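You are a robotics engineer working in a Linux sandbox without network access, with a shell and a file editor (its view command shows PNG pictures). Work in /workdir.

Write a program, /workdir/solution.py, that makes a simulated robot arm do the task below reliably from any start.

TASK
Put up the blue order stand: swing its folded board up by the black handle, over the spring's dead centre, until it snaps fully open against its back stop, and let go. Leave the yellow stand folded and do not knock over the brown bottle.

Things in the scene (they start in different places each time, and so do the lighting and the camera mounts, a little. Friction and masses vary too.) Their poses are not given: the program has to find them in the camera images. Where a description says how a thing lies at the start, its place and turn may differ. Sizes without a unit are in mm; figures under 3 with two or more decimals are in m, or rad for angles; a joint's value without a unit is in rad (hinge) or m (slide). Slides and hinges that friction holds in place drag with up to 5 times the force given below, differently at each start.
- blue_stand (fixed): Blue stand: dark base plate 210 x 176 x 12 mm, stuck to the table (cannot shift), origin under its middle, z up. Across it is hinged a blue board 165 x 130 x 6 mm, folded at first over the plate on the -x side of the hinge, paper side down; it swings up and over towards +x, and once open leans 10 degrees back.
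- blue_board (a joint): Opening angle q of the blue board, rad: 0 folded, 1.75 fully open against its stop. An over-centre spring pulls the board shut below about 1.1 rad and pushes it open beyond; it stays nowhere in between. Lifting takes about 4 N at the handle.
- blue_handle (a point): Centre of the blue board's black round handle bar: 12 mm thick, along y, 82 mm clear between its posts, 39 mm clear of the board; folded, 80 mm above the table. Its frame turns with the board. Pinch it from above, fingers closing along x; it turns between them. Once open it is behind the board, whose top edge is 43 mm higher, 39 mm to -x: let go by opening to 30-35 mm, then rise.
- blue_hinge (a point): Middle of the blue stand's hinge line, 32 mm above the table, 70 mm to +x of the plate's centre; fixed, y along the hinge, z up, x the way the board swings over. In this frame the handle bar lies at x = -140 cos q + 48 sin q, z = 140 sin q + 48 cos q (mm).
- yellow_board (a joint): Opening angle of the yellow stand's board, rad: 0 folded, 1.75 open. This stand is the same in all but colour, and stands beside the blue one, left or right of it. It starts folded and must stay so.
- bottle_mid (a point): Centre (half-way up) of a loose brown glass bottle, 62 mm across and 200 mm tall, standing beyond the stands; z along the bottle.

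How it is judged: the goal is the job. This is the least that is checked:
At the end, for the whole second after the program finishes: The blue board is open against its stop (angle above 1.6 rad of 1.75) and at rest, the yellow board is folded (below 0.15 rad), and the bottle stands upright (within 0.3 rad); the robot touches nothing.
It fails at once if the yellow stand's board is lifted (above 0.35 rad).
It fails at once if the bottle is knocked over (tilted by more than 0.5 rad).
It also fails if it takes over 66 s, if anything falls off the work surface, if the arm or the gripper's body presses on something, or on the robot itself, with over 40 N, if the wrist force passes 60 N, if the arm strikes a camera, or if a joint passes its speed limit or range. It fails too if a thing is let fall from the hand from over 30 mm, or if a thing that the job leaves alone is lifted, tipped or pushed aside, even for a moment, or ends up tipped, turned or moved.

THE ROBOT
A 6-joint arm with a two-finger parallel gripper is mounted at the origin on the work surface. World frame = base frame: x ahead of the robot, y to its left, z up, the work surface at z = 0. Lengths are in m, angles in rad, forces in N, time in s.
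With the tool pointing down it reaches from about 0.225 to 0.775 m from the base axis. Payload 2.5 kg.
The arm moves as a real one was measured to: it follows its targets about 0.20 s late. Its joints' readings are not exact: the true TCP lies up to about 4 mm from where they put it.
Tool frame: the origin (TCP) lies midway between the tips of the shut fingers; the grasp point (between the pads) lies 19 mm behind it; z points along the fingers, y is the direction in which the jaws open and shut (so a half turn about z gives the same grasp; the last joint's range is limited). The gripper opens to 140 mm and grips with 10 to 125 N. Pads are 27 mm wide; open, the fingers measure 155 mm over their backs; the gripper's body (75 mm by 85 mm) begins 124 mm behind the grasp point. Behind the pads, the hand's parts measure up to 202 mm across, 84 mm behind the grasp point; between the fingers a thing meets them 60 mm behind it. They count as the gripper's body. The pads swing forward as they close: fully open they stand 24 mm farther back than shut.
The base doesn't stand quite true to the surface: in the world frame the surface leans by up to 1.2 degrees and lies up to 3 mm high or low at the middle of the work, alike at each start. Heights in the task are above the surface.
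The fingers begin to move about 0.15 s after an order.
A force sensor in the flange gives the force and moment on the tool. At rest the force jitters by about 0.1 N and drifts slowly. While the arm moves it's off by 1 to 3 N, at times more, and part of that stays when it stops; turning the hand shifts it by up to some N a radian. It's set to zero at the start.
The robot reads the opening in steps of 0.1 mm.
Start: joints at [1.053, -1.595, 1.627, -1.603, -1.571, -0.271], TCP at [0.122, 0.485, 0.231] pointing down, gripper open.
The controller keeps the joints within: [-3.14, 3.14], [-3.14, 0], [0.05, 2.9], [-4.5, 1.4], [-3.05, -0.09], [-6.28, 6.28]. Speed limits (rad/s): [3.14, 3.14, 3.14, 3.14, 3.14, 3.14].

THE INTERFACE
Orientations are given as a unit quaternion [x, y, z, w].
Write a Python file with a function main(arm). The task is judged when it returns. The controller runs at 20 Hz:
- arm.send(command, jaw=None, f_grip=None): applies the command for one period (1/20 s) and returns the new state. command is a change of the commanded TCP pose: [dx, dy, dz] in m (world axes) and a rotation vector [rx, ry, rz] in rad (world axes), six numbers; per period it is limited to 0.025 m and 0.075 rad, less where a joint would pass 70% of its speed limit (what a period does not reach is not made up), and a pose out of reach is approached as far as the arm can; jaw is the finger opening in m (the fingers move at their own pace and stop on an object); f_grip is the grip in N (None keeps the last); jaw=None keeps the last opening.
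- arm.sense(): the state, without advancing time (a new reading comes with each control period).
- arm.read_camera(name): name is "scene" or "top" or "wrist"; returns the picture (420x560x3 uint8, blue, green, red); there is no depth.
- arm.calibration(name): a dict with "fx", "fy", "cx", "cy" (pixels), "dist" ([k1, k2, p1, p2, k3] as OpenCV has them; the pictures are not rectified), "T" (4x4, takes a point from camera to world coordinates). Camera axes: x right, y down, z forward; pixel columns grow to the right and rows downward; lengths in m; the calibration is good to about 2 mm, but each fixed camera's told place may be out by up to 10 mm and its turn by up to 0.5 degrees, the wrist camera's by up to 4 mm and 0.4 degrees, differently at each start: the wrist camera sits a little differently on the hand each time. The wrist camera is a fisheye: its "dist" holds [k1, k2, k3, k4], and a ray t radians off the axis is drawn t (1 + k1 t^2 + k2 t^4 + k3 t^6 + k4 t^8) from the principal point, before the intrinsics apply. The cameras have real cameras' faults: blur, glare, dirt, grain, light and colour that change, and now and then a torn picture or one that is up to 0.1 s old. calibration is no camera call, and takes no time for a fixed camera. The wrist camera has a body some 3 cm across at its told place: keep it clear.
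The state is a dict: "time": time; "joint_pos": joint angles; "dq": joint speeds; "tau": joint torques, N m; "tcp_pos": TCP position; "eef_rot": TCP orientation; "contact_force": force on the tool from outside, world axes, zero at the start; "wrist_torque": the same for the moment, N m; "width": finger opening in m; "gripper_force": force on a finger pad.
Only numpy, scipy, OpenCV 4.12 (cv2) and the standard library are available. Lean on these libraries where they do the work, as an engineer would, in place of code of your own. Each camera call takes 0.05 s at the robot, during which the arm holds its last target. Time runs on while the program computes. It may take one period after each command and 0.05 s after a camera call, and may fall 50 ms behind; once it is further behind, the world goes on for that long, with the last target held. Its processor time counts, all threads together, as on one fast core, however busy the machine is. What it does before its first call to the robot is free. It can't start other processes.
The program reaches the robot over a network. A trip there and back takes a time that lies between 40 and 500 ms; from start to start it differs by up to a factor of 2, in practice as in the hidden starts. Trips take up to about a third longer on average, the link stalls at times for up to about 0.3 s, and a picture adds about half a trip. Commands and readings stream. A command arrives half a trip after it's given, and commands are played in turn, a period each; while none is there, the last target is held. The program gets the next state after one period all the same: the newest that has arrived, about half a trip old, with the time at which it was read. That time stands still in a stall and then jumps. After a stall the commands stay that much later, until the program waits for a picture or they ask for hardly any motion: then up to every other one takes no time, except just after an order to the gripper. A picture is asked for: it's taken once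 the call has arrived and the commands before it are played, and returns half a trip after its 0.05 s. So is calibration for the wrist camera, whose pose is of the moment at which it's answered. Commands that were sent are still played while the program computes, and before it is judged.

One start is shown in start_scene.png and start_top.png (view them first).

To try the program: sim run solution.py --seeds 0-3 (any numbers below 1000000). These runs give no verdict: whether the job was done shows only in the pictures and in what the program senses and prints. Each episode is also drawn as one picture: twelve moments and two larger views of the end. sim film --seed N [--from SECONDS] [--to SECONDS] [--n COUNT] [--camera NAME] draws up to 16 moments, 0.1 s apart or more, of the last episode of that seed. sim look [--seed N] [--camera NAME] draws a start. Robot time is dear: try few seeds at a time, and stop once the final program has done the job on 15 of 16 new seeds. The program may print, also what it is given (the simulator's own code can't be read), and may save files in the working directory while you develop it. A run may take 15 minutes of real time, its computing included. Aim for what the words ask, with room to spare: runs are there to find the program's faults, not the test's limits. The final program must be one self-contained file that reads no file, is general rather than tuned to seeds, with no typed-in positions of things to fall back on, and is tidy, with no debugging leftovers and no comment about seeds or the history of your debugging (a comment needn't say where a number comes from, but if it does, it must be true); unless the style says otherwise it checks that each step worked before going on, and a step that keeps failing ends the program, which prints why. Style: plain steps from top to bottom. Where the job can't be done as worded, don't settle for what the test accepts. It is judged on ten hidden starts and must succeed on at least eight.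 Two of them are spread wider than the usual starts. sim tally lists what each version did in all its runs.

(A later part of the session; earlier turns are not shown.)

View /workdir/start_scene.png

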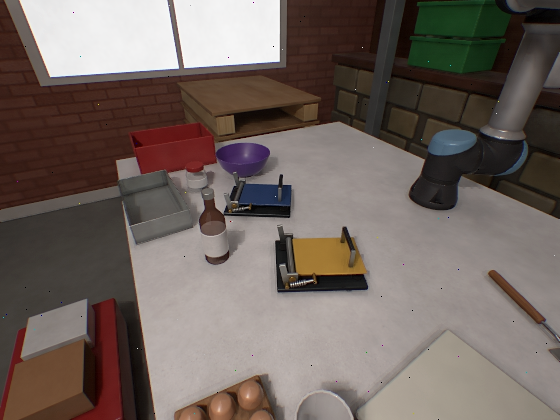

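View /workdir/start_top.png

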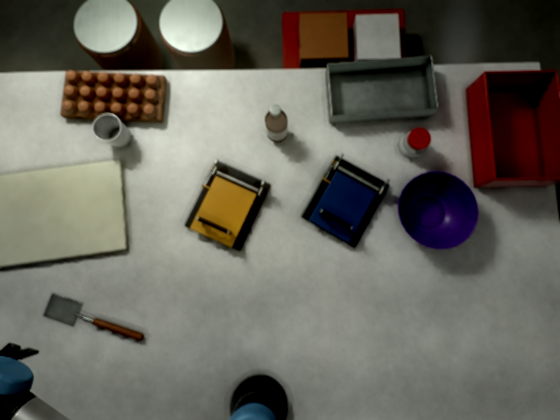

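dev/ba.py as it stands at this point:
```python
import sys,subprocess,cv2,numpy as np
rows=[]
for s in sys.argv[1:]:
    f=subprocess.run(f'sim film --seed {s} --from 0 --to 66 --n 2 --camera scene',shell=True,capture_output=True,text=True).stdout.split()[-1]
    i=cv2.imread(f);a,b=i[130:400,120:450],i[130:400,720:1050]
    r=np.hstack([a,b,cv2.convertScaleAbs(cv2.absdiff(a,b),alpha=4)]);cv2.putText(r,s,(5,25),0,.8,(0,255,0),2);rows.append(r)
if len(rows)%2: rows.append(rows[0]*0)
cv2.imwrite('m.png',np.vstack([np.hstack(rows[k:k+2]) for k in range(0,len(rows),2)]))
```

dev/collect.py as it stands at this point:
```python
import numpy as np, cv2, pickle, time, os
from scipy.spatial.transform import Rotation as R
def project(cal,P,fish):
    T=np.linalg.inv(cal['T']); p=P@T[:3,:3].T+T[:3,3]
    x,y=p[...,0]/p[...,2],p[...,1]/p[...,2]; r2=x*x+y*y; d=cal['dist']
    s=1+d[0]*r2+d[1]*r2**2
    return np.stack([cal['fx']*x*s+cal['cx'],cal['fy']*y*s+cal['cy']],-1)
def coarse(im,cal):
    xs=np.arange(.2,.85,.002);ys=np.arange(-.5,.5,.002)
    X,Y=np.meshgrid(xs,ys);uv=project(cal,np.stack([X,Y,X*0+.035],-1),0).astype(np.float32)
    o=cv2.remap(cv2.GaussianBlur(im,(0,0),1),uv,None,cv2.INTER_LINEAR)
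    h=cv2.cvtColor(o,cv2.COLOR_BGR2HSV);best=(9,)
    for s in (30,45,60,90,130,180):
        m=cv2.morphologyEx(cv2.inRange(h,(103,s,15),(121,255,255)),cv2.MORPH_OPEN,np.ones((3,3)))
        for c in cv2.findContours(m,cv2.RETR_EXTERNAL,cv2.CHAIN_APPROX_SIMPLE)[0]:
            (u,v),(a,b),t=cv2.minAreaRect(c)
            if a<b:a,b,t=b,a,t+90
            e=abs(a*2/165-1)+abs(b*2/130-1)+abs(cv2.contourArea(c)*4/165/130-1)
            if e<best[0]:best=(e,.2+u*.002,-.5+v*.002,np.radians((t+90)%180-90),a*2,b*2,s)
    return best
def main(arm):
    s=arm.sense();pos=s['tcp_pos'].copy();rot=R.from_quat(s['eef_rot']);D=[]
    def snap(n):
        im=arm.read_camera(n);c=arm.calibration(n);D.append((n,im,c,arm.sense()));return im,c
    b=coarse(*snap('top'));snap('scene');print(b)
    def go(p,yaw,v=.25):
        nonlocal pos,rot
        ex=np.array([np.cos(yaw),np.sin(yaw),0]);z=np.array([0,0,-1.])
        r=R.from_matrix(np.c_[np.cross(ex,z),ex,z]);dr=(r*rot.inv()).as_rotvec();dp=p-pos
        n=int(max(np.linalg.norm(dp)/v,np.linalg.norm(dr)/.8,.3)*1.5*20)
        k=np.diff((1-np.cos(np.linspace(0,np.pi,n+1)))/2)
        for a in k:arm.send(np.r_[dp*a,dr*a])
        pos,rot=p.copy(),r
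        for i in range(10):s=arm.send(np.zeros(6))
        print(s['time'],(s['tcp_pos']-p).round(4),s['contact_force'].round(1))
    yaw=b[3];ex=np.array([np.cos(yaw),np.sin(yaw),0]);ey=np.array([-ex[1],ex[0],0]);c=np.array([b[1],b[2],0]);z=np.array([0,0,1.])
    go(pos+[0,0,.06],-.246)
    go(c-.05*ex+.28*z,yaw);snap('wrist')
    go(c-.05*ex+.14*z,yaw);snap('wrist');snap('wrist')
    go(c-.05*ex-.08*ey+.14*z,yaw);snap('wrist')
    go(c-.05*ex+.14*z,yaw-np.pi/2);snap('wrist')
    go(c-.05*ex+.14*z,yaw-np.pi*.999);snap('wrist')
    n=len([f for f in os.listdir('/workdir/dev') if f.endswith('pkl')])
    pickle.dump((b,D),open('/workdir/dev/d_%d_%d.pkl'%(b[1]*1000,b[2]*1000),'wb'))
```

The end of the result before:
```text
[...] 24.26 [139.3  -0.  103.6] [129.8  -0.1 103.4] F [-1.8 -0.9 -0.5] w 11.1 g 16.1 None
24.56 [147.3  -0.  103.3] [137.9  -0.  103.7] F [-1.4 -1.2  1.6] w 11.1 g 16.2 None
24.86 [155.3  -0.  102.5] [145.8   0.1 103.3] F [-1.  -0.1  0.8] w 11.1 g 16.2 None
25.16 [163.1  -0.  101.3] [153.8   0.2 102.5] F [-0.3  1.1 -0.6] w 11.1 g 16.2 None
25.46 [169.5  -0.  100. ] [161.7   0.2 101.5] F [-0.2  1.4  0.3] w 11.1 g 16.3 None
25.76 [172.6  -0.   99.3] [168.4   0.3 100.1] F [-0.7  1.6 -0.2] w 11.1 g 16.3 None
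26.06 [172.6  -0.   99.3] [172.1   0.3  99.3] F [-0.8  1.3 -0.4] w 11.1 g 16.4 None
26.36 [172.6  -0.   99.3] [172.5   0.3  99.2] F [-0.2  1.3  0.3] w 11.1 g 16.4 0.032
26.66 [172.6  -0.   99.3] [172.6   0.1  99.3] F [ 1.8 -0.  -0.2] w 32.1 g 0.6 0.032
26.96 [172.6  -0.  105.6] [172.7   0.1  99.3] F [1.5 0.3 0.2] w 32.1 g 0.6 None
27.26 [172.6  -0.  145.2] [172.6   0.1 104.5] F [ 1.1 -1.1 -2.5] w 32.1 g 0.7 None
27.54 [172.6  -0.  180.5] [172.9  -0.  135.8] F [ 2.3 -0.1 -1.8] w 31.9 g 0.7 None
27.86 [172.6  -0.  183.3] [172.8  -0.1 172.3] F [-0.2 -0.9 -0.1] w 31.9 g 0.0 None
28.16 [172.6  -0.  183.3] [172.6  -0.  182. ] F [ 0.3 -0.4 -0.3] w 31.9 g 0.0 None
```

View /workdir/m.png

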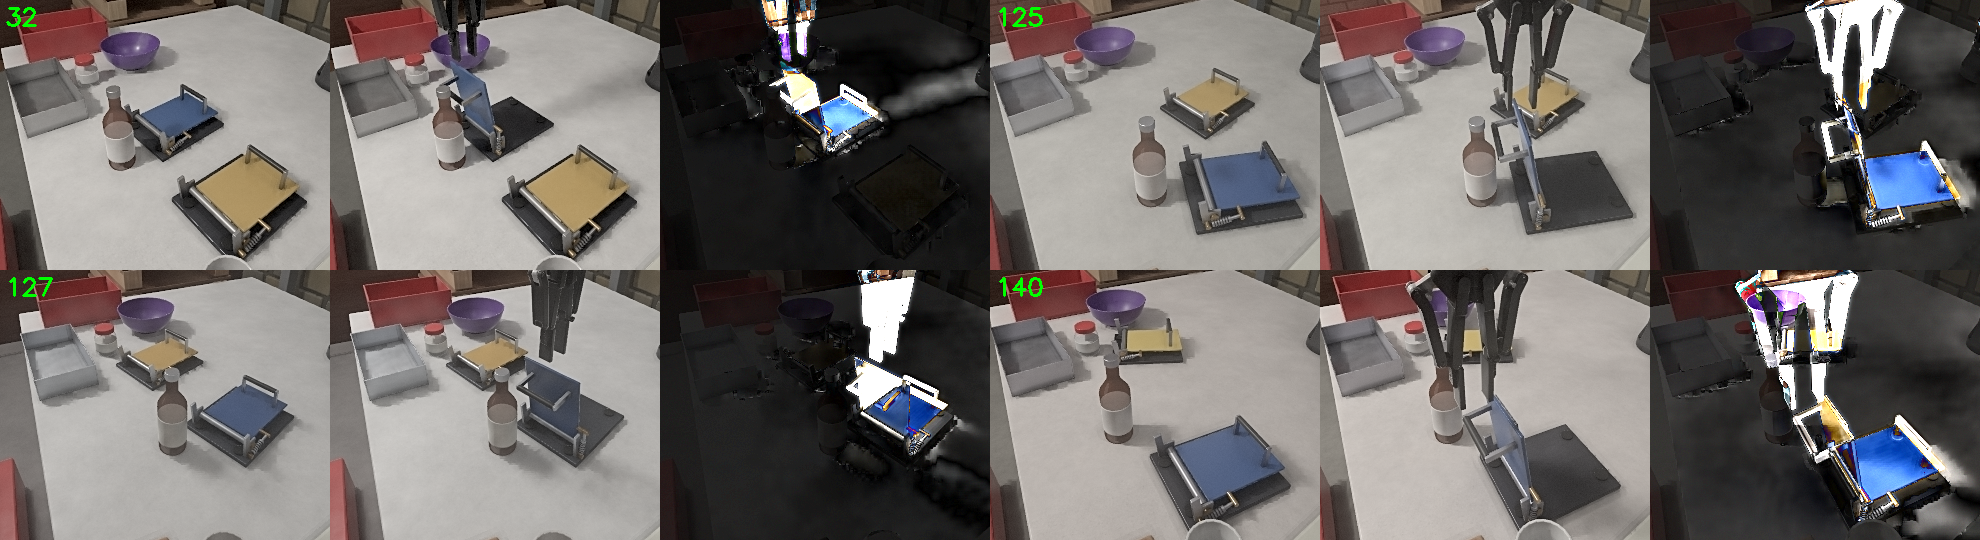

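```bash
cd /workdir; f=$(sim film --seed 125 --from 25.4 --to 28.4 --n 16 --camera scene | awk '{print $NF}'); python3 -c "
import cv2,numpy as np
i=cv2.imread('$f');print(i.shape)
c=[cv2.resize(i[r*225+70:r*225+190,k*300+100:k*300+210],None,fx=4,fy=4,interpolation=cv2.INTER_CUBIC) for r in range(4) for k in range(4)]
cv2.imwrite('m.png',np.vstack([np.hstack(c[k:k+4]) for k in range(0,16,4)]))"; cat solution.py
```

View /workdir/m.png

```text
(900, 1200, 3)
"""Put up the blue order stand: find it, pinch its handle, swing it open, let go."""
import cv2
import numpy as np
from scipy.ndimage import gaussian_filter, map_coordinates
from scipy.optimize import least_squares
from scipy.spatial.transform import Rotation

# The stand (m, rad). Its pose is [x, y, z, yaw] of the middle of the folded board's
# upper face, with x pointing towards the hinge.
BOARD_SIZE = np.array([0.165, 0.130])
BOARD_HEIGHT = 0.035
HINGE = np.array([0.0925, 0.0, -0.003])
BAR_THICKNESS = 0.012
Q_NEAR_STOP = 1.71          # the back stop is at 1.75
Q_SHORT = 1.48              # well past the dead centre; the fingers stay short of the open handle's place
SHOULDER_HEIGHT = 0.115     # of the bottle, above its label

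# The robot (m, s, N).
PERIOD = 0.05
UP = np.array([0.0, 0.0, 1.0])
PAD_DEPTH = 0.019           # grasp point behind the TCP
SAFE_HEIGHT = 0.24          # fingertips pass over the bottle and the open board
APPROACH_JAW, RELEASE_JAW = 0.050, 0.032
GRIP = 15.0
STOP_FORCE, BUMP_FORCE, JAM_FORCE = 4.0, 15.0, 35.0
FORCE_DEADBAND = 3.0        # the force sensor's error in motion
YIELD_RATE = 1e-4           # m/s per N, low because the force arrives late
SWING_RATE = 0.18           # rad/s
SWING_TIMEOUT = 25.0
LAST_START = 36.0           # a later attempt would not end within the time limit


class StepFailed(Exception):
    """A step did not work; the message says why."""


# ---------------------------------------------------------------- geometry

def turned(yaw, vectors):
    """Vectors (..., 3) turned about the vertical."""
    return vectors @ Rotation.from_euler("z", yaw).as_matrix().T


def to_world(stand, points):
    return stand[:3] + turned(stand[3], points)


def handle_at(q):
    """The handle bar's centre in the stand's frame at opening angle q."""
    return HINGE + Rotation.from_euler("y", q).apply([-0.140, 0.0, 0.048])


def arc_axes(stand, q):
    """Rows: the world directions along the handle's arc, out from the hinge, and along the bar."""
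    spoke = handle_at(q) - HINGE
    spoke /= np.linalg.norm(spoke)
    return turned(stand[3], np.array([np.cross([0, 1, 0], spoke), spoke, [0, 1, 0]]))


def yaw_between(start, end):
    return (end - start + np.pi) % (2 * np.pi) - np.pi


def agree(a, b, distance, angle):
    return np.linalg.norm(a[:2] - b[:2]) < distance and abs(yaw_between(a[3], b[3])) < angle


def average(a, b):
    return np.r_[(a[:3] + b[:3]) / 2, a[3] + yaw_between(a[3], b[3]) / 2]


# ---------------------------------------------------------------- vision

class View:
    """One picture, white-balanced on the grey table that fills its middle, with its calibration."""

    def __init__(self, arm, camera):
        image = cv2.GaussianBlur(arm.read_camera(camera), (0, 0), 0.8)
        cal = arm.calibration(camera)
        grey = np.median(image[70:320:4, 140:420:4], axis=(0, 1)) + 5
        self.image = cv2.transform(image, np.diag(grey.mean() / grey))
        self.fisheye = camera == "wrist"
        self.pose = np.array(cal["T"], float)
        self.dist = np.array(cal["dist"], float)
        self.matrix = np.array([[cal["fx"], 0, cal["cx"]], [0, cal["fy"], cal["cy"]], [0, 0, 1]])

    def pixels(self, points):
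        """Pixels (..., 2) of world points (..., 3); -1 for points out of view."""
        local = (points.reshape(-1, 3) - self.pose[:3, 3]) @ self.pose[:3, :3]
        project = cv2.fisheye.projectPoints if self.fisheye else cv2.projectPoints
        pixels = project(local[None], np.zeros(3), np.zeros(3), self.matrix, self.dist)[0].reshape(-1, 2)
        pixels[local[:, 2] < 0.3 * np.linalg.norm(local, axis=1)] = -1
        return pixels.reshape(points.shape[:-1] + (2,))

    def blue_and_red(self, points):
        """The blue and the red level where the world points are seen."""
        where = np.moveaxis(self.pixels(points), -1, 0)[::-1]
        return [map_coordinates(self.image[..., channel], where, float, order=1) for channel in (0, 2)]

    def blueness(self, points):
        return np.subtract(*self.blue_and_red(points))


def find_board(view, centre, reach):
    """Rough pose of the board-sized blue rectangle within reach (x, y) of centre, or None.

    The yaw may be half a turn off.
    """
    cell = 0.003
    corner = np.subtract(centre, reach)
    x, y = np.meshgrid(*(c + np.arange(0, 2 * r, cell) for c, r in zip(corner, reach)))
    pixels = view.pixels(np.dstack([x, y, np.full_like(x, BOARD_HEIGHT)])).astype(np.float32)
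    plan = cv2.cvtColor(cv2.remap(view.image, pixels, None, cv2.INTER_LINEAR), cv2.COLOR_BGR2HSV)
    best, best_misfit = None, 0.5
    for saturation in (20, 30, 45, 60, 90, 130, 180):
        for brightness in (10, 25, 60):
            mask = cv2.inRange(plan, (103, saturation, brightness), (121, 255, 255))
            mask = cv2.morphologyEx(mask, cv2.MORPH_OPEN, np.ones((3, 3), np.uint8))
            mask = cv2.morphologyEx(mask, cv2.MORPH_CLOSE, np.ones((9, 9), np.uint8))  # bridges the handle
            for outline in cv2.findContours(mask, cv2.RETR_EXTERNAL, cv2.CHAIN_APPROX_SIMPLE)[0]:
                middle, sides, angle = cv2.minAreaRect(outline)
                if sides[0] < sides[1]:
                    sides, angle = sides[::-1], angle + 90
                misfit = (np.abs(cell * np.array(sides) / BOARD_SIZE - 1).sum()
                          + abs(cell ** 2 * cv2.contourArea(outline) / BOARD_SIZE.prod() - 1))
                if misfit < best_misfit:
                    yaw = np.radians((angle + 90) % 180 - 90)
                    best, best_misfit = np.r_[corner + cell * np.array(middle), BOARD_HEIGHT, yaw], misfit
    return best


def fit_board(view, stand):
    """Fit the board's four edges, from a rough pose. None if the picture does not match."""
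    outward = np.repeat([[1.0, 0, 0], [-1, 0, 0], [0, 1, 0], [0, -1, 0]], 24, axis=0)
    along = np.cross(UP, outward) * np.tile(np.linspace(-0.85, 0.85, 24), 4)[:, None]
    rim = (outward + along) * np.r_[BOARD_SIZE / 2, 0]
    eye = view.pose[:3, 3]

    def gaps(pose, rays):
        hits = eye + rays * ((pose[2] - eye[2]) / rays[:, 2:])
        return ((turned(-pose[3], hits - pose[:3]) - rim) * outward).sum(axis=1)

    for search in (0.016, 0.010, 0.006):
        offsets = np.arange(-search, search, 0.0002)
        profiles = view.blueness(to_world(stand, rim[:, None] + offsets[:, None] * outward[:, None]))
        slope = gaussian_filter(profiles.reshape(4, 24, -1), (0, 1.5, 7), order=(0, 0, 1), mode="nearest")
        rays = to_world(stand, rim + offsets[slope.argmin(axis=2).reshape(-1, 1)] * outward) - eye
        stand = least_squares(gaps, stand, args=(rays,), loss="cauchy", f_scale=search / 8).x
    on_edge = (np.abs(gaps(stand, rays)) < 0.002).reshape(4, -1).mean(axis=1)
    if on_edge.min() < 0.4 or on_edge.mean() < 0.7 or abs(stand[2] - BOARD_HEIGHT) > 0.025:
        return None
    return stand


def face_hinge(view, stand):
    """Of the two yaws the rectangle allows, the one that puts the handle on the black bar."""
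    x, y = np.meshgrid([-0.014, 0.0, 0.014], np.linspace(-0.03, 0.03, 20))
    lines = handle_at(0) + np.dstack([x, y, np.zeros_like(x)])
    options = [stand, stand + [0, 0, 0, np.pi]]
    contrast = []
    for option in options:
        before, bar, behind = np.median(view.blueness(to_world(option, lines)), axis=0)
        contrast.append(1 - bar / max((before + behind) / 2, 1.0))
    return options[np.argmax(contrast)] if max(contrast) > 0.15 and np.ptp(contrast) > 0.1 else None


def locate_roughly(arm):
    """The blue board's rough pose, from a fixed camera."""
    for camera in ("top", "top", "scene", "top", "scene"):
        stand = find_board(View(arm, camera), centre=(0.5, 0.0), reach=(0.35, 0.6))
        if stand is not None:
            return stand
    raise StepFailed("no blue board seen by the fixed cameras")


def measure(arm, rough):
    """The stand's pose from two wrist pictures that agree, and the later picture."""
    fits = []
    for _ in range(6):
        view = View(arm, "wrist")
        for guess in (find_board(view, centre=rough[:2], reach=(0.18, 0.18)), rough):
            stand = None if guess is None else fit_board(view, guess)
            stand = None if stand is None else face_hinge(view, stand)
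            if stand is not None:
                for other in fits:
                    if agree(stand, other, 0.002, 0.015):
                        return average(stand, other), view
                fits.append(stand)
                break
    raise StepFailed("the wrist camera cannot make out the folded blue board")


def folded_blueness(views, stand):
    """How blue the place of the folded board looks."""
    x, y = np.meshgrid(np.linspace(-0.03, 0.04, 12), np.linspace(-0.05, 0.05, 12))
    patch = to_world(stand, np.dstack([x, y, np.zeros_like(x)]))
    return np.median([view.blueness(patch) for view in views])


def bottle_behind(views, stand):
    """Whether the bottle's brown shoulder shows where the fingers go when the board is open."""
    cell = 0.004
    x, y = np.meshgrid(np.arange(0.02, 0.2, cell), np.arange(-0.11, 0.11, cell))
    plane = to_world(stand, np.dstack([HINGE[0] + x, y, np.full_like(x, SHOULDER_HEIGHT - BOARD_HEIGHT)]))
    brown = []
    for view in views:
        blue, red = view.blue_and_red(plane)
        tint = (red - blue) / (red + blue + 20)
        brown.append(np.clip(tint - np.median(tint), 0, 0.12))
    blob = gaussian_filter(np.mean(brown, axis=0), 0.014 / cell)
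    return blob[(x > 0.08) & (x < 0.135) & (np.abs(y) < 0.04)].max() > 0.05


# ---------------------------------------------------------------- motion

def hand_yaw(state):
    """Heading of the direction in which the jaws open."""
    axis = Rotation.from_quat(state["eef_rot"]).apply([0, 1, 0])
    return np.arctan2(axis[1], axis[0])


def hold(arm, seconds, **gripper):
    """Stand still; returns the mean force on the tool over the last quarter second."""
    forces = [arm.send(np.zeros(6), **gripper)["contact_force"] for _ in range(round(seconds / PERIOD))]
    return np.mean(forces[-5:], axis=0)


def move(arm, target, turn=0.0, speed=0.3, guarded=False):
    """From rest, go straight to target while turning about the vertical, and come to rest there."""
    start = arm.sense()
    shift = target - start["tcp_pos"]
    duration = max(np.linalg.norm(shift) / speed, abs(turn) / 0.85, 0.5)
    progress = (1 - np.cos(np.linspace(0, np.pi, round(duration / PERIOD) + 1))) / 2
    commands = np.outer(np.diff(progress), np.r_[shift, turn * UP])
    for i, command in enumerate(np.vstack([commands, np.zeros((50, 6))])):
        state = arm.send(command)
        if guarded and np.linalg.norm(state["contact_force"] - start["contact_force"]) > BUMP_FORCE:
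            arm.send(np.r_[-commands[max(i - 12, 0):i + 1, :3].sum(axis=0), 0, 0, 0])
            hold(arm, 1.0)
            raise StepFailed("the hand bumped into something")
        arrived = (np.linalg.norm(state["tcp_pos"] - target) < 0.001
                   and abs(yaw_between(hand_yaw(state), hand_yaw(start) + turn)) < 0.005)
        if i >= len(commands) and arrived and np.abs(state["dq"]).max() < 0.01:
            return
    if np.linalg.norm(state["tcp_pos"] - target) > 0.01:
        raise StepFailed(f"the arm did not reach {target.round(3)}")


def rise(arm):
    """Straight up to the safe height."""
    move(arm, np.r_[arm.sense()["tcp_pos"][:2], SAFE_HEIGHT], speed=0.1)


def turn_to(arm, stand):
    """The least turn that makes the jaws close along the stand's x."""
    return yaw_between(2 * hand_yaw(arm.sense()), 2 * stand[3]) / 2


def set_jaw(arm, opening):
    """Order an opening and wait for the fingers to stop; returns the width they stop at."""
    widths = [arm.sense()["width"]]
    for _ in range(80):
        state = arm.send(np.zeros(6), jaw=opening, f_grip=GRIP)
        widths.append(state["width"])
        there = abs(widths[-1] - opening) < 0.002 or (opening < widths[-1] and state["gripper_force"] > GRIP / 2)
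        if there and len(widths) > 5 and np.ptp(widths[-5:]) < 0.0003:
            break
    return widths[-1]


def holds_bar(state):
    return abs(state["width"] - BAR_THICKNESS) < 0.005


# ---------------------------------------------------------------- the steps

def survey(arm, rough):
    """The stand's pose and two views of it, taken with the hand half a turn apart.

    The error of the wrist camera's mount cancels in the average.
    """
    move(arm, np.r_[rough[:2], SAFE_HEIGHT], turn_to(arm, rough))
    previous = previous_view = None
    for _ in range(4):
        try:
            stand, view = measure(arm, rough)
            if previous is not None and agree(stand, previous, 0.025, 0.04):
                return average(stand, previous), [previous_view, view]
            rough, previous, previous_view = stand, stand, view
        except StepFailed as failure:
            print("Looking again:", failure)
            previous = None
        half_turn = -np.pi if arm.sense()["joint_pos"][5] < 0 else np.pi
        move(arm, np.r_[rough[:2], SAFE_HEIGHT], turn_to(arm, rough) + half_turn)
    raise StepFailed("no two wrist views of the blue stand agree")


def pinch_handle(arm, stand):
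    """Lower the fingers around the bar and close them; returns the force reading without load."""
    grasp = to_world(stand, handle_at(0)) - PAD_DEPTH * UP
    arm.send(np.zeros(6), jaw=APPROACH_JAW)
    move(arm, np.r_[grasp[:2], SAFE_HEIGHT], turn_to(arm, stand), speed=0.2)
    move(arm, grasp + 0.035 * UP, speed=0.15)
    move(arm, grasp, speed=0.025, guarded=True)
    force_zero = hold(arm, 0.3)
    set_jaw(arm, 0.0)
    if not holds_bar(arm.sense()):
        raise StepFailed("the fingers did not close on the handle bar")
    return force_zero


def swing(arm, stand, force_zero, q_end):
    """Lead the handle along its arc up to the opening angle q_end.

    The bar rolls on the pads as it turns, so the hand yields to forces across the arc,
    and slows down while they are high.
    """
    state, q, rate, path = arm.sense(), 0.0, 0.0, []
    while q < q_end:
        force = state["contact_force"] - force_zero
        if not holds_bar(state):
            raise StepFailed("the handle slipped out of the fingers")
        if np.linalg.norm(force) > JAM_FORCE or len(path) * PERIOD > SWING_TIMEOUT:
            for step in reversed(path):
                arm.send(np.r_[-step, 0, 0, 0])
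            raise StepFailed("the board jammed and was laid back down")
        across = arc_axes(stand, q)[1:]
        strain = across @ force
        strain -= np.clip(strain, -FORCE_DEADBAND, FORCE_DEADBAND)
        wanted = SWING_RATE * np.interp(np.linalg.norm(strain), [2, 15], [1, 0.1])
        rate += 0.15 * (min(wanted, 0.04 + 1.5 * (q_end - q)) - rate)
        step = turned(stand[3], handle_at(q + rate * PERIOD) - handle_at(q))
        path.append(step + YIELD_RATE * PERIOD * strain @ across)
        state = arm.send(np.r_[path[-1], 0, 0, 0])
        q += rate * PERIOD
    hold(arm, 0.5)


def feel_stop(arm, stand, force_zero):
    """Creep on along the arc until the back stop is felt."""
    onward = arc_axes(stand, Q_NEAR_STOP)[0]
    speed, farthest = 0.002, 0.016
    resting = min(-(hold(arm, 0.4) - force_zero) @ onward, STOP_FORCE)
    for _ in range(round(farthest / speed / PERIOD)):
        state = arm.send(np.r_[speed * PERIOD * onward, 0, 0, 0])
        if -(state["contact_force"] - force_zero) @ onward > resting + STOP_FORCE:
            return
    raise StepFailed("the back stop was not felt")


def let_go(arm):
    """Open just enough to clear the bar without touching the board, and rise."""
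    if set_jaw(arm, RELEASE_JAW) < RELEASE_JAW - 0.005:
        raise StepFailed("the fingers did not open")
    rise(arm)


def put_up_stand(arm):
    # 1. Find the blue stand, roughly from a fixed camera and then exactly from the wrist.
    stand, views = survey(arm, locate_roughly(arm))
    blue_when_folded = folded_blueness(views, stand)

    # 2. See whether there is room for a finger between the open handle and the bottle.
    cramped = bottle_behind(views, stand)
    if cramped:
        print("The bottle is close behind the stand: the spring will do the last of the swing.")

    while arm.sense()["time"] < LAST_START:
        try:
            # 3. Pinch the handle.
            force_zero = pinch_handle(arm, stand)
            # 4. Swing the board over the dead centre and, if there is room, up to its stop.
            swing(arm, stand, force_zero, Q_SHORT if cramped else Q_NEAR_STOP)
            if not cramped:
                feel_stop(arm, stand, force_zero)
        except StepFailed as failure:
            print("Step failed:", failure)

        # 5. Let go.
        let_go(arm)

        # 6. Look: the board stays nowhere in between, so if it is not folded it is open.
        if folded_blueness([View(arm, "wrist") for _ in range(3)], stand) < 0.5 * blue_when_folded:
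            return
        print("The board is still folded.")
    raise StepFailed("no time left for another attempt")


def main(arm):
    try:
        put_up_stand(arm)
        print("The blue stand is up.")
    except StepFailed as failure:
        print("Giving up:", failure)
```

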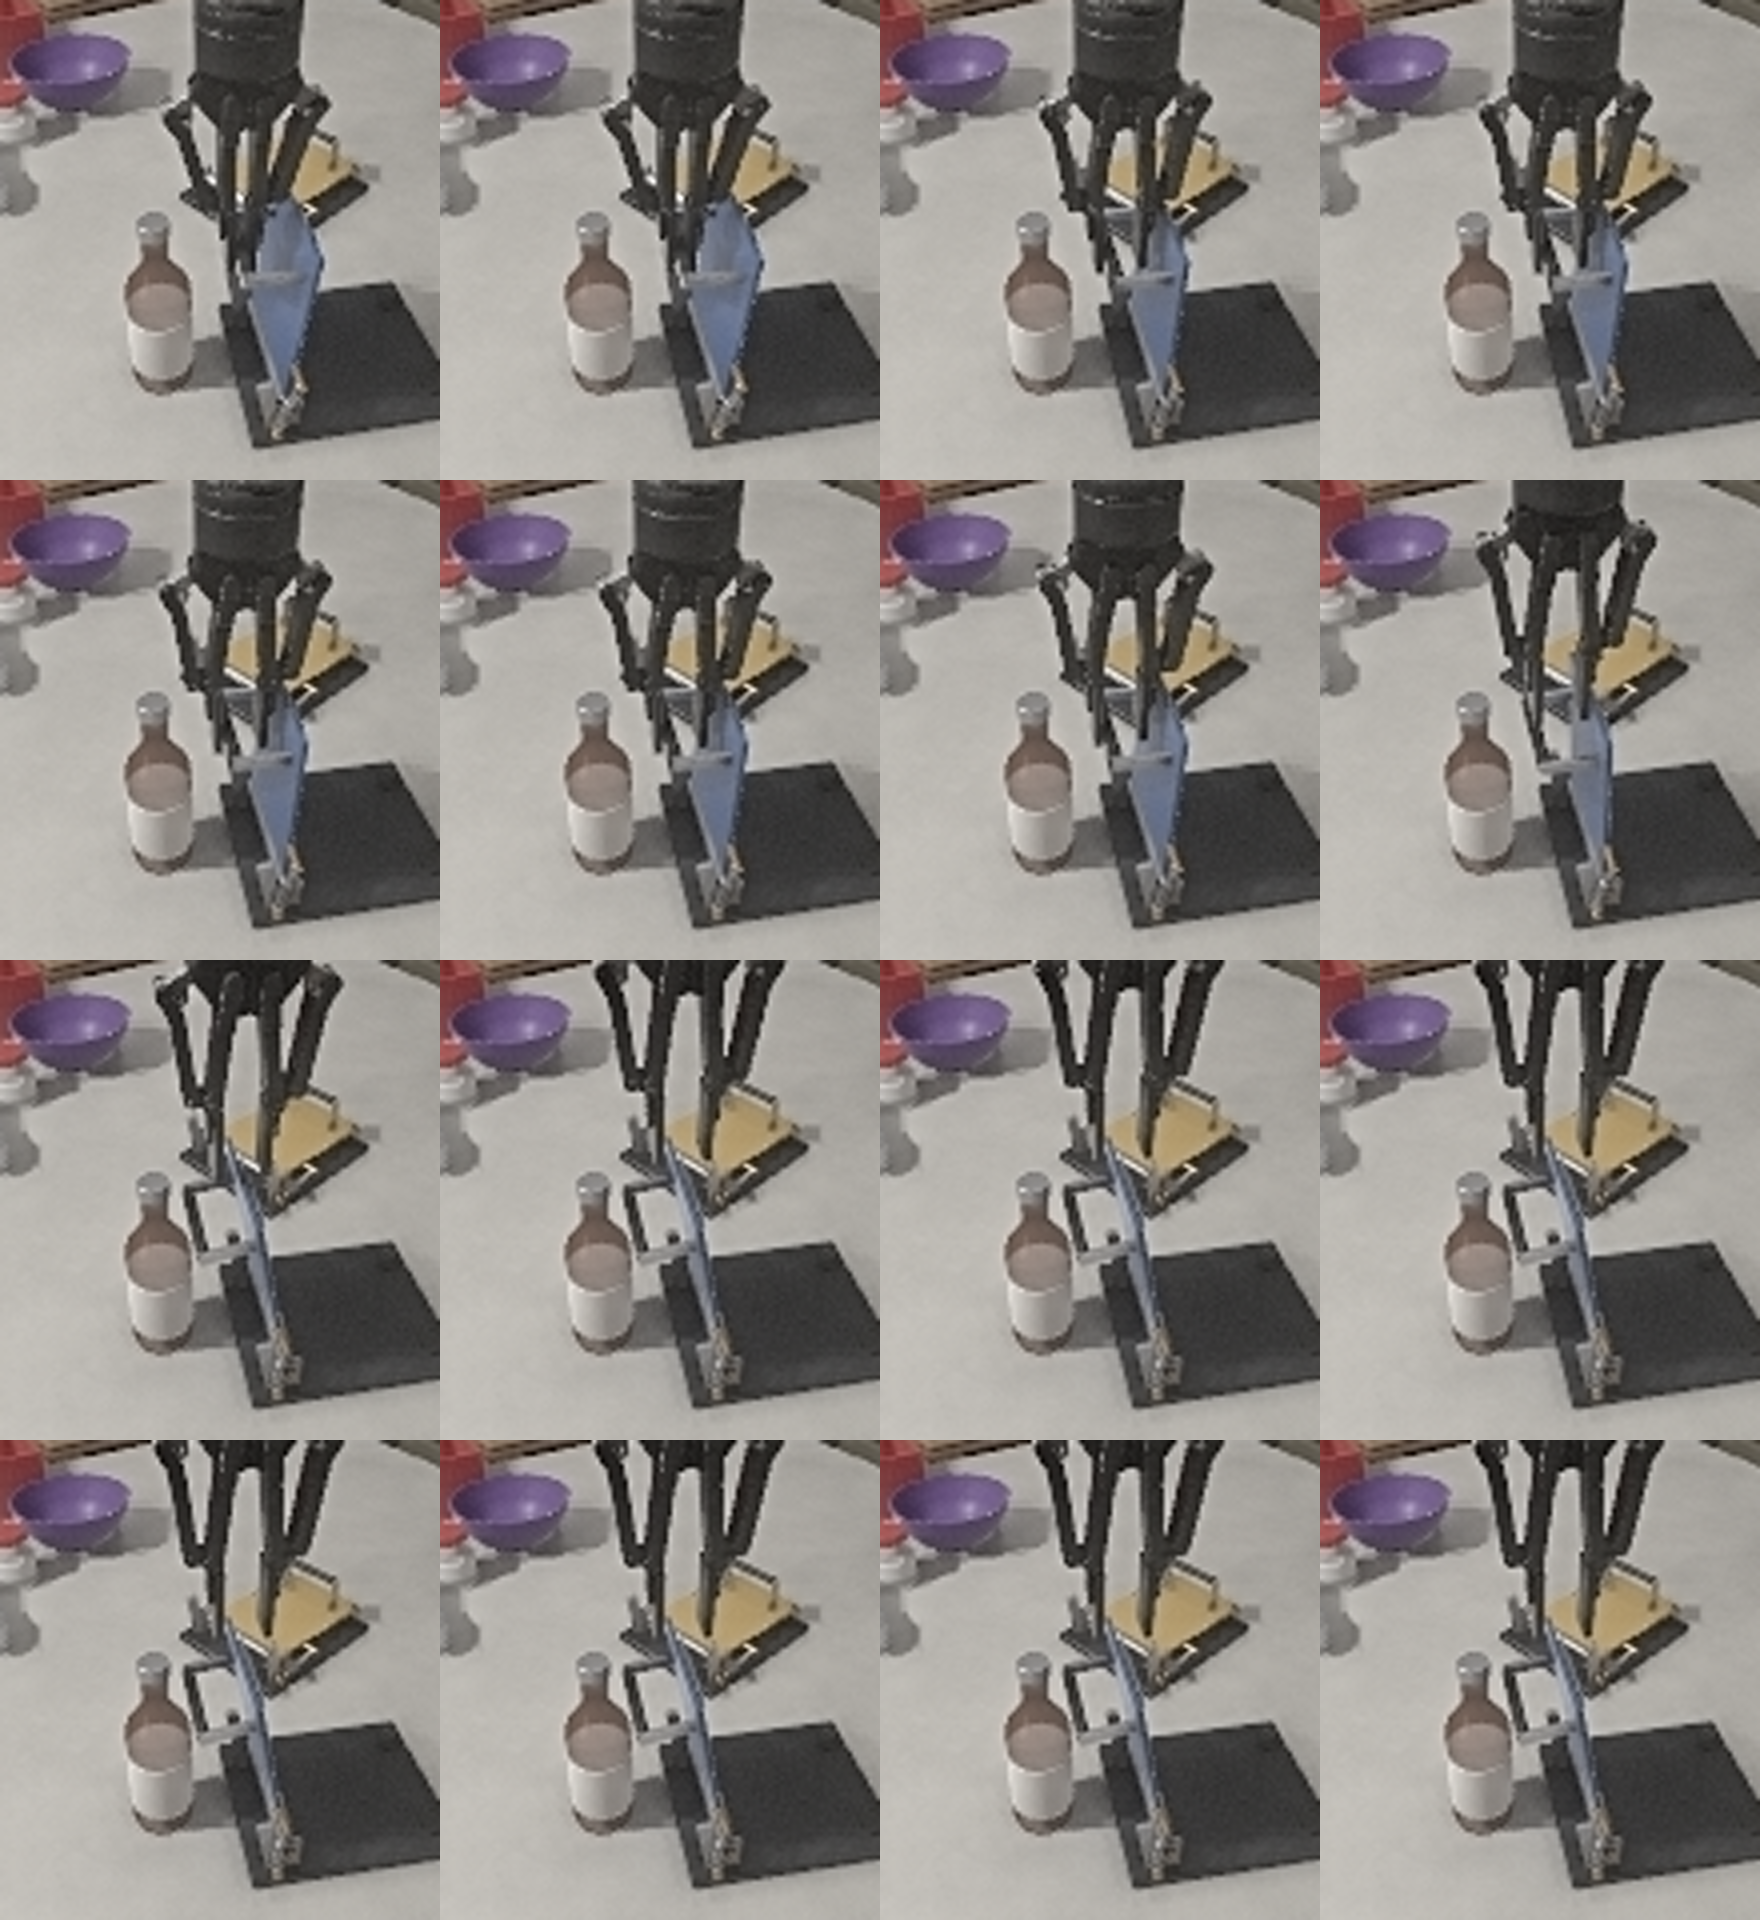

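```bash
cd /workdir; python3 - <<'E'
s=open('solution.py').read()
s=s.replace("def hold(arm, seconds, **gripper):","def hold(arm, seconds):").replace("arm.send(np.zeros(6), **gripper)","arm.send(np.zeros(6))")
s=s.replace("speed=0.3, guarded","speed=0.25, guarded")
s=s.replace('''def set_jaw(''','''def go_above(arm, stand):
    """Move over the stand by way of a point that keeps the hand away from the robot's base."""
    via = (arm.sense()["tcp_pos"][:2] + stand[:2]) / 2
    via *= max(1.0, BASE_CLEARANCE / np.linalg.norm(via))
    move(arm, np.r_[via, SAFE_HEIGHT], turn_to(arm, stand) / 2)
    move(arm, np.r_[stand[:2], SAFE_HEIGHT], turn_to(arm, stand))


def set_jaw(''')
s=s.replace('''    move(arm, np.r_[rough[:2], SAFE_HEIGHT], turn_to(arm, rough))
    previous =''','''    previous =''')
s=s.replace('''    stand, views = survey(arm, locate_roughly(arm))
''','''    rough = locate_roughly(arm)
    go_above(arm, rough)
    stand, views = survey(arm, rough)
''')
s=s.replace('''APPROACH_JAW, RELEASE''','''BASE_CLEARANCE = 0.42
APPROACH_JAW, RELEASE''')
s=s.replace('''"""Put up the blue order stand: find it, pinch its handle, swing it open, let go."""''','''"""Put up the blue order stand: find it, pinch its handle, swing it open, let go.

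The steps are listed in put_up_stand() at the end.
"""''')
s=s.replace("SHOULDER_HEIGHT = 0.115     # of the bottle, above its label","SHOULDER_HEIGHT = 0.115     # the bottle's brown shoulder, above the table")
open('solution.py','w').write(s)
E
sim run solution.py --seeds 1000-1007; python3 dev/ba.py $(seq 1000 1007)
```

View /workdir/m.png

```text
seed 1000: ran (39.52 s, 0.07 s of it while the program computed)
  peaks (forces smoothed over 0.04 s; joint_speed as a share of its limit): {'wrist_N': 15.04, 'joint_speed': 0.42}
  printed:
    The blue stand is up.
seed 1001: ran (39.07 s, 0.07 s of it while the program computed)
  peaks (forces smoothed over 0.04 s; joint_speed as a share of its limit): {'wrist_N': 14.18, 'joint_speed': 0.42}
  printed:
    The blue stand is up.
seed 1002: ran (39.89 s, 0.07 s of it while the program computed)
  peaks (forces smoothed over 0.04 s; joint_speed as a share of its limit): {'wrist_N': 14.92, 'joint_speed': 0.42}
  printed:
    The blue stand is up.
seed 1003: ran (38.63 s, 0.07 s of it while the program computed)
  peaks (forces smoothed over 0.04 s; joint_speed as a share of its limit): {'wrist_N': 15.73, 'joint_speed': 0.42}
  printed:
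    The blue stand is up.
seed 1004: ran (40.8 s, 0.05 s of it while the program computed)
  peaks (forces smoothed over 0.04 s; joint_speed as a share of its limit): {'wrist_N': 16.93, 'joint_speed': 0.42}
  printed:
    The blue stand is up.
seed 1005: ran (39.16 s)
  peaks (forces smoothed over 0.04 s; joint_speed as a share of its limit): {'wrist_N': 16.07, 'joint_speed': 0.42}
  printed:
    The blue stand is up.
seed 1006: ran (34.56 s, 0.07 s of it while the program computed)
  peaks (forces smoothed over 0.04 s; joint_speed as a share of its limit): {'wrist_N': 16.5, 'joint_speed': 0.42}
  printed:
    The bottle is close behind the stand: the spring will do the last of the swing.
    The blue stand is up.
seed 1007: ran (40.1 s, 0.08 s of it while the program computed)
  peaks (forces smoothed over 0.04 s; joint_speed as a share of its limit): {'wrist_N': 14.57, 'joint_speed': 0.42}
  printed:
    The blue stand is up.
seed 1000 drawn, picture: /workdir/pics/film_25_1000.png
seed 1001 drawn, picture: /workdir/pics/film_25_1001.png
seed 1002 drawn, picture: /workdir/pics/film_25_1002.png
seed 1003 drawn, picture: /workdir/pics/film_25_1003.png
seed 1004 drawn, picture: /workdir/pics/film_25_1004.png
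seed 1005 drawn, picture: /workdir/pics/film_25_1005.png
seed 1006 drawn, picture: /workdir/pics/film_25_1006.png
seed 1007 drawn, picture: /workdir/pics/film_25_1007.png
8 run
```

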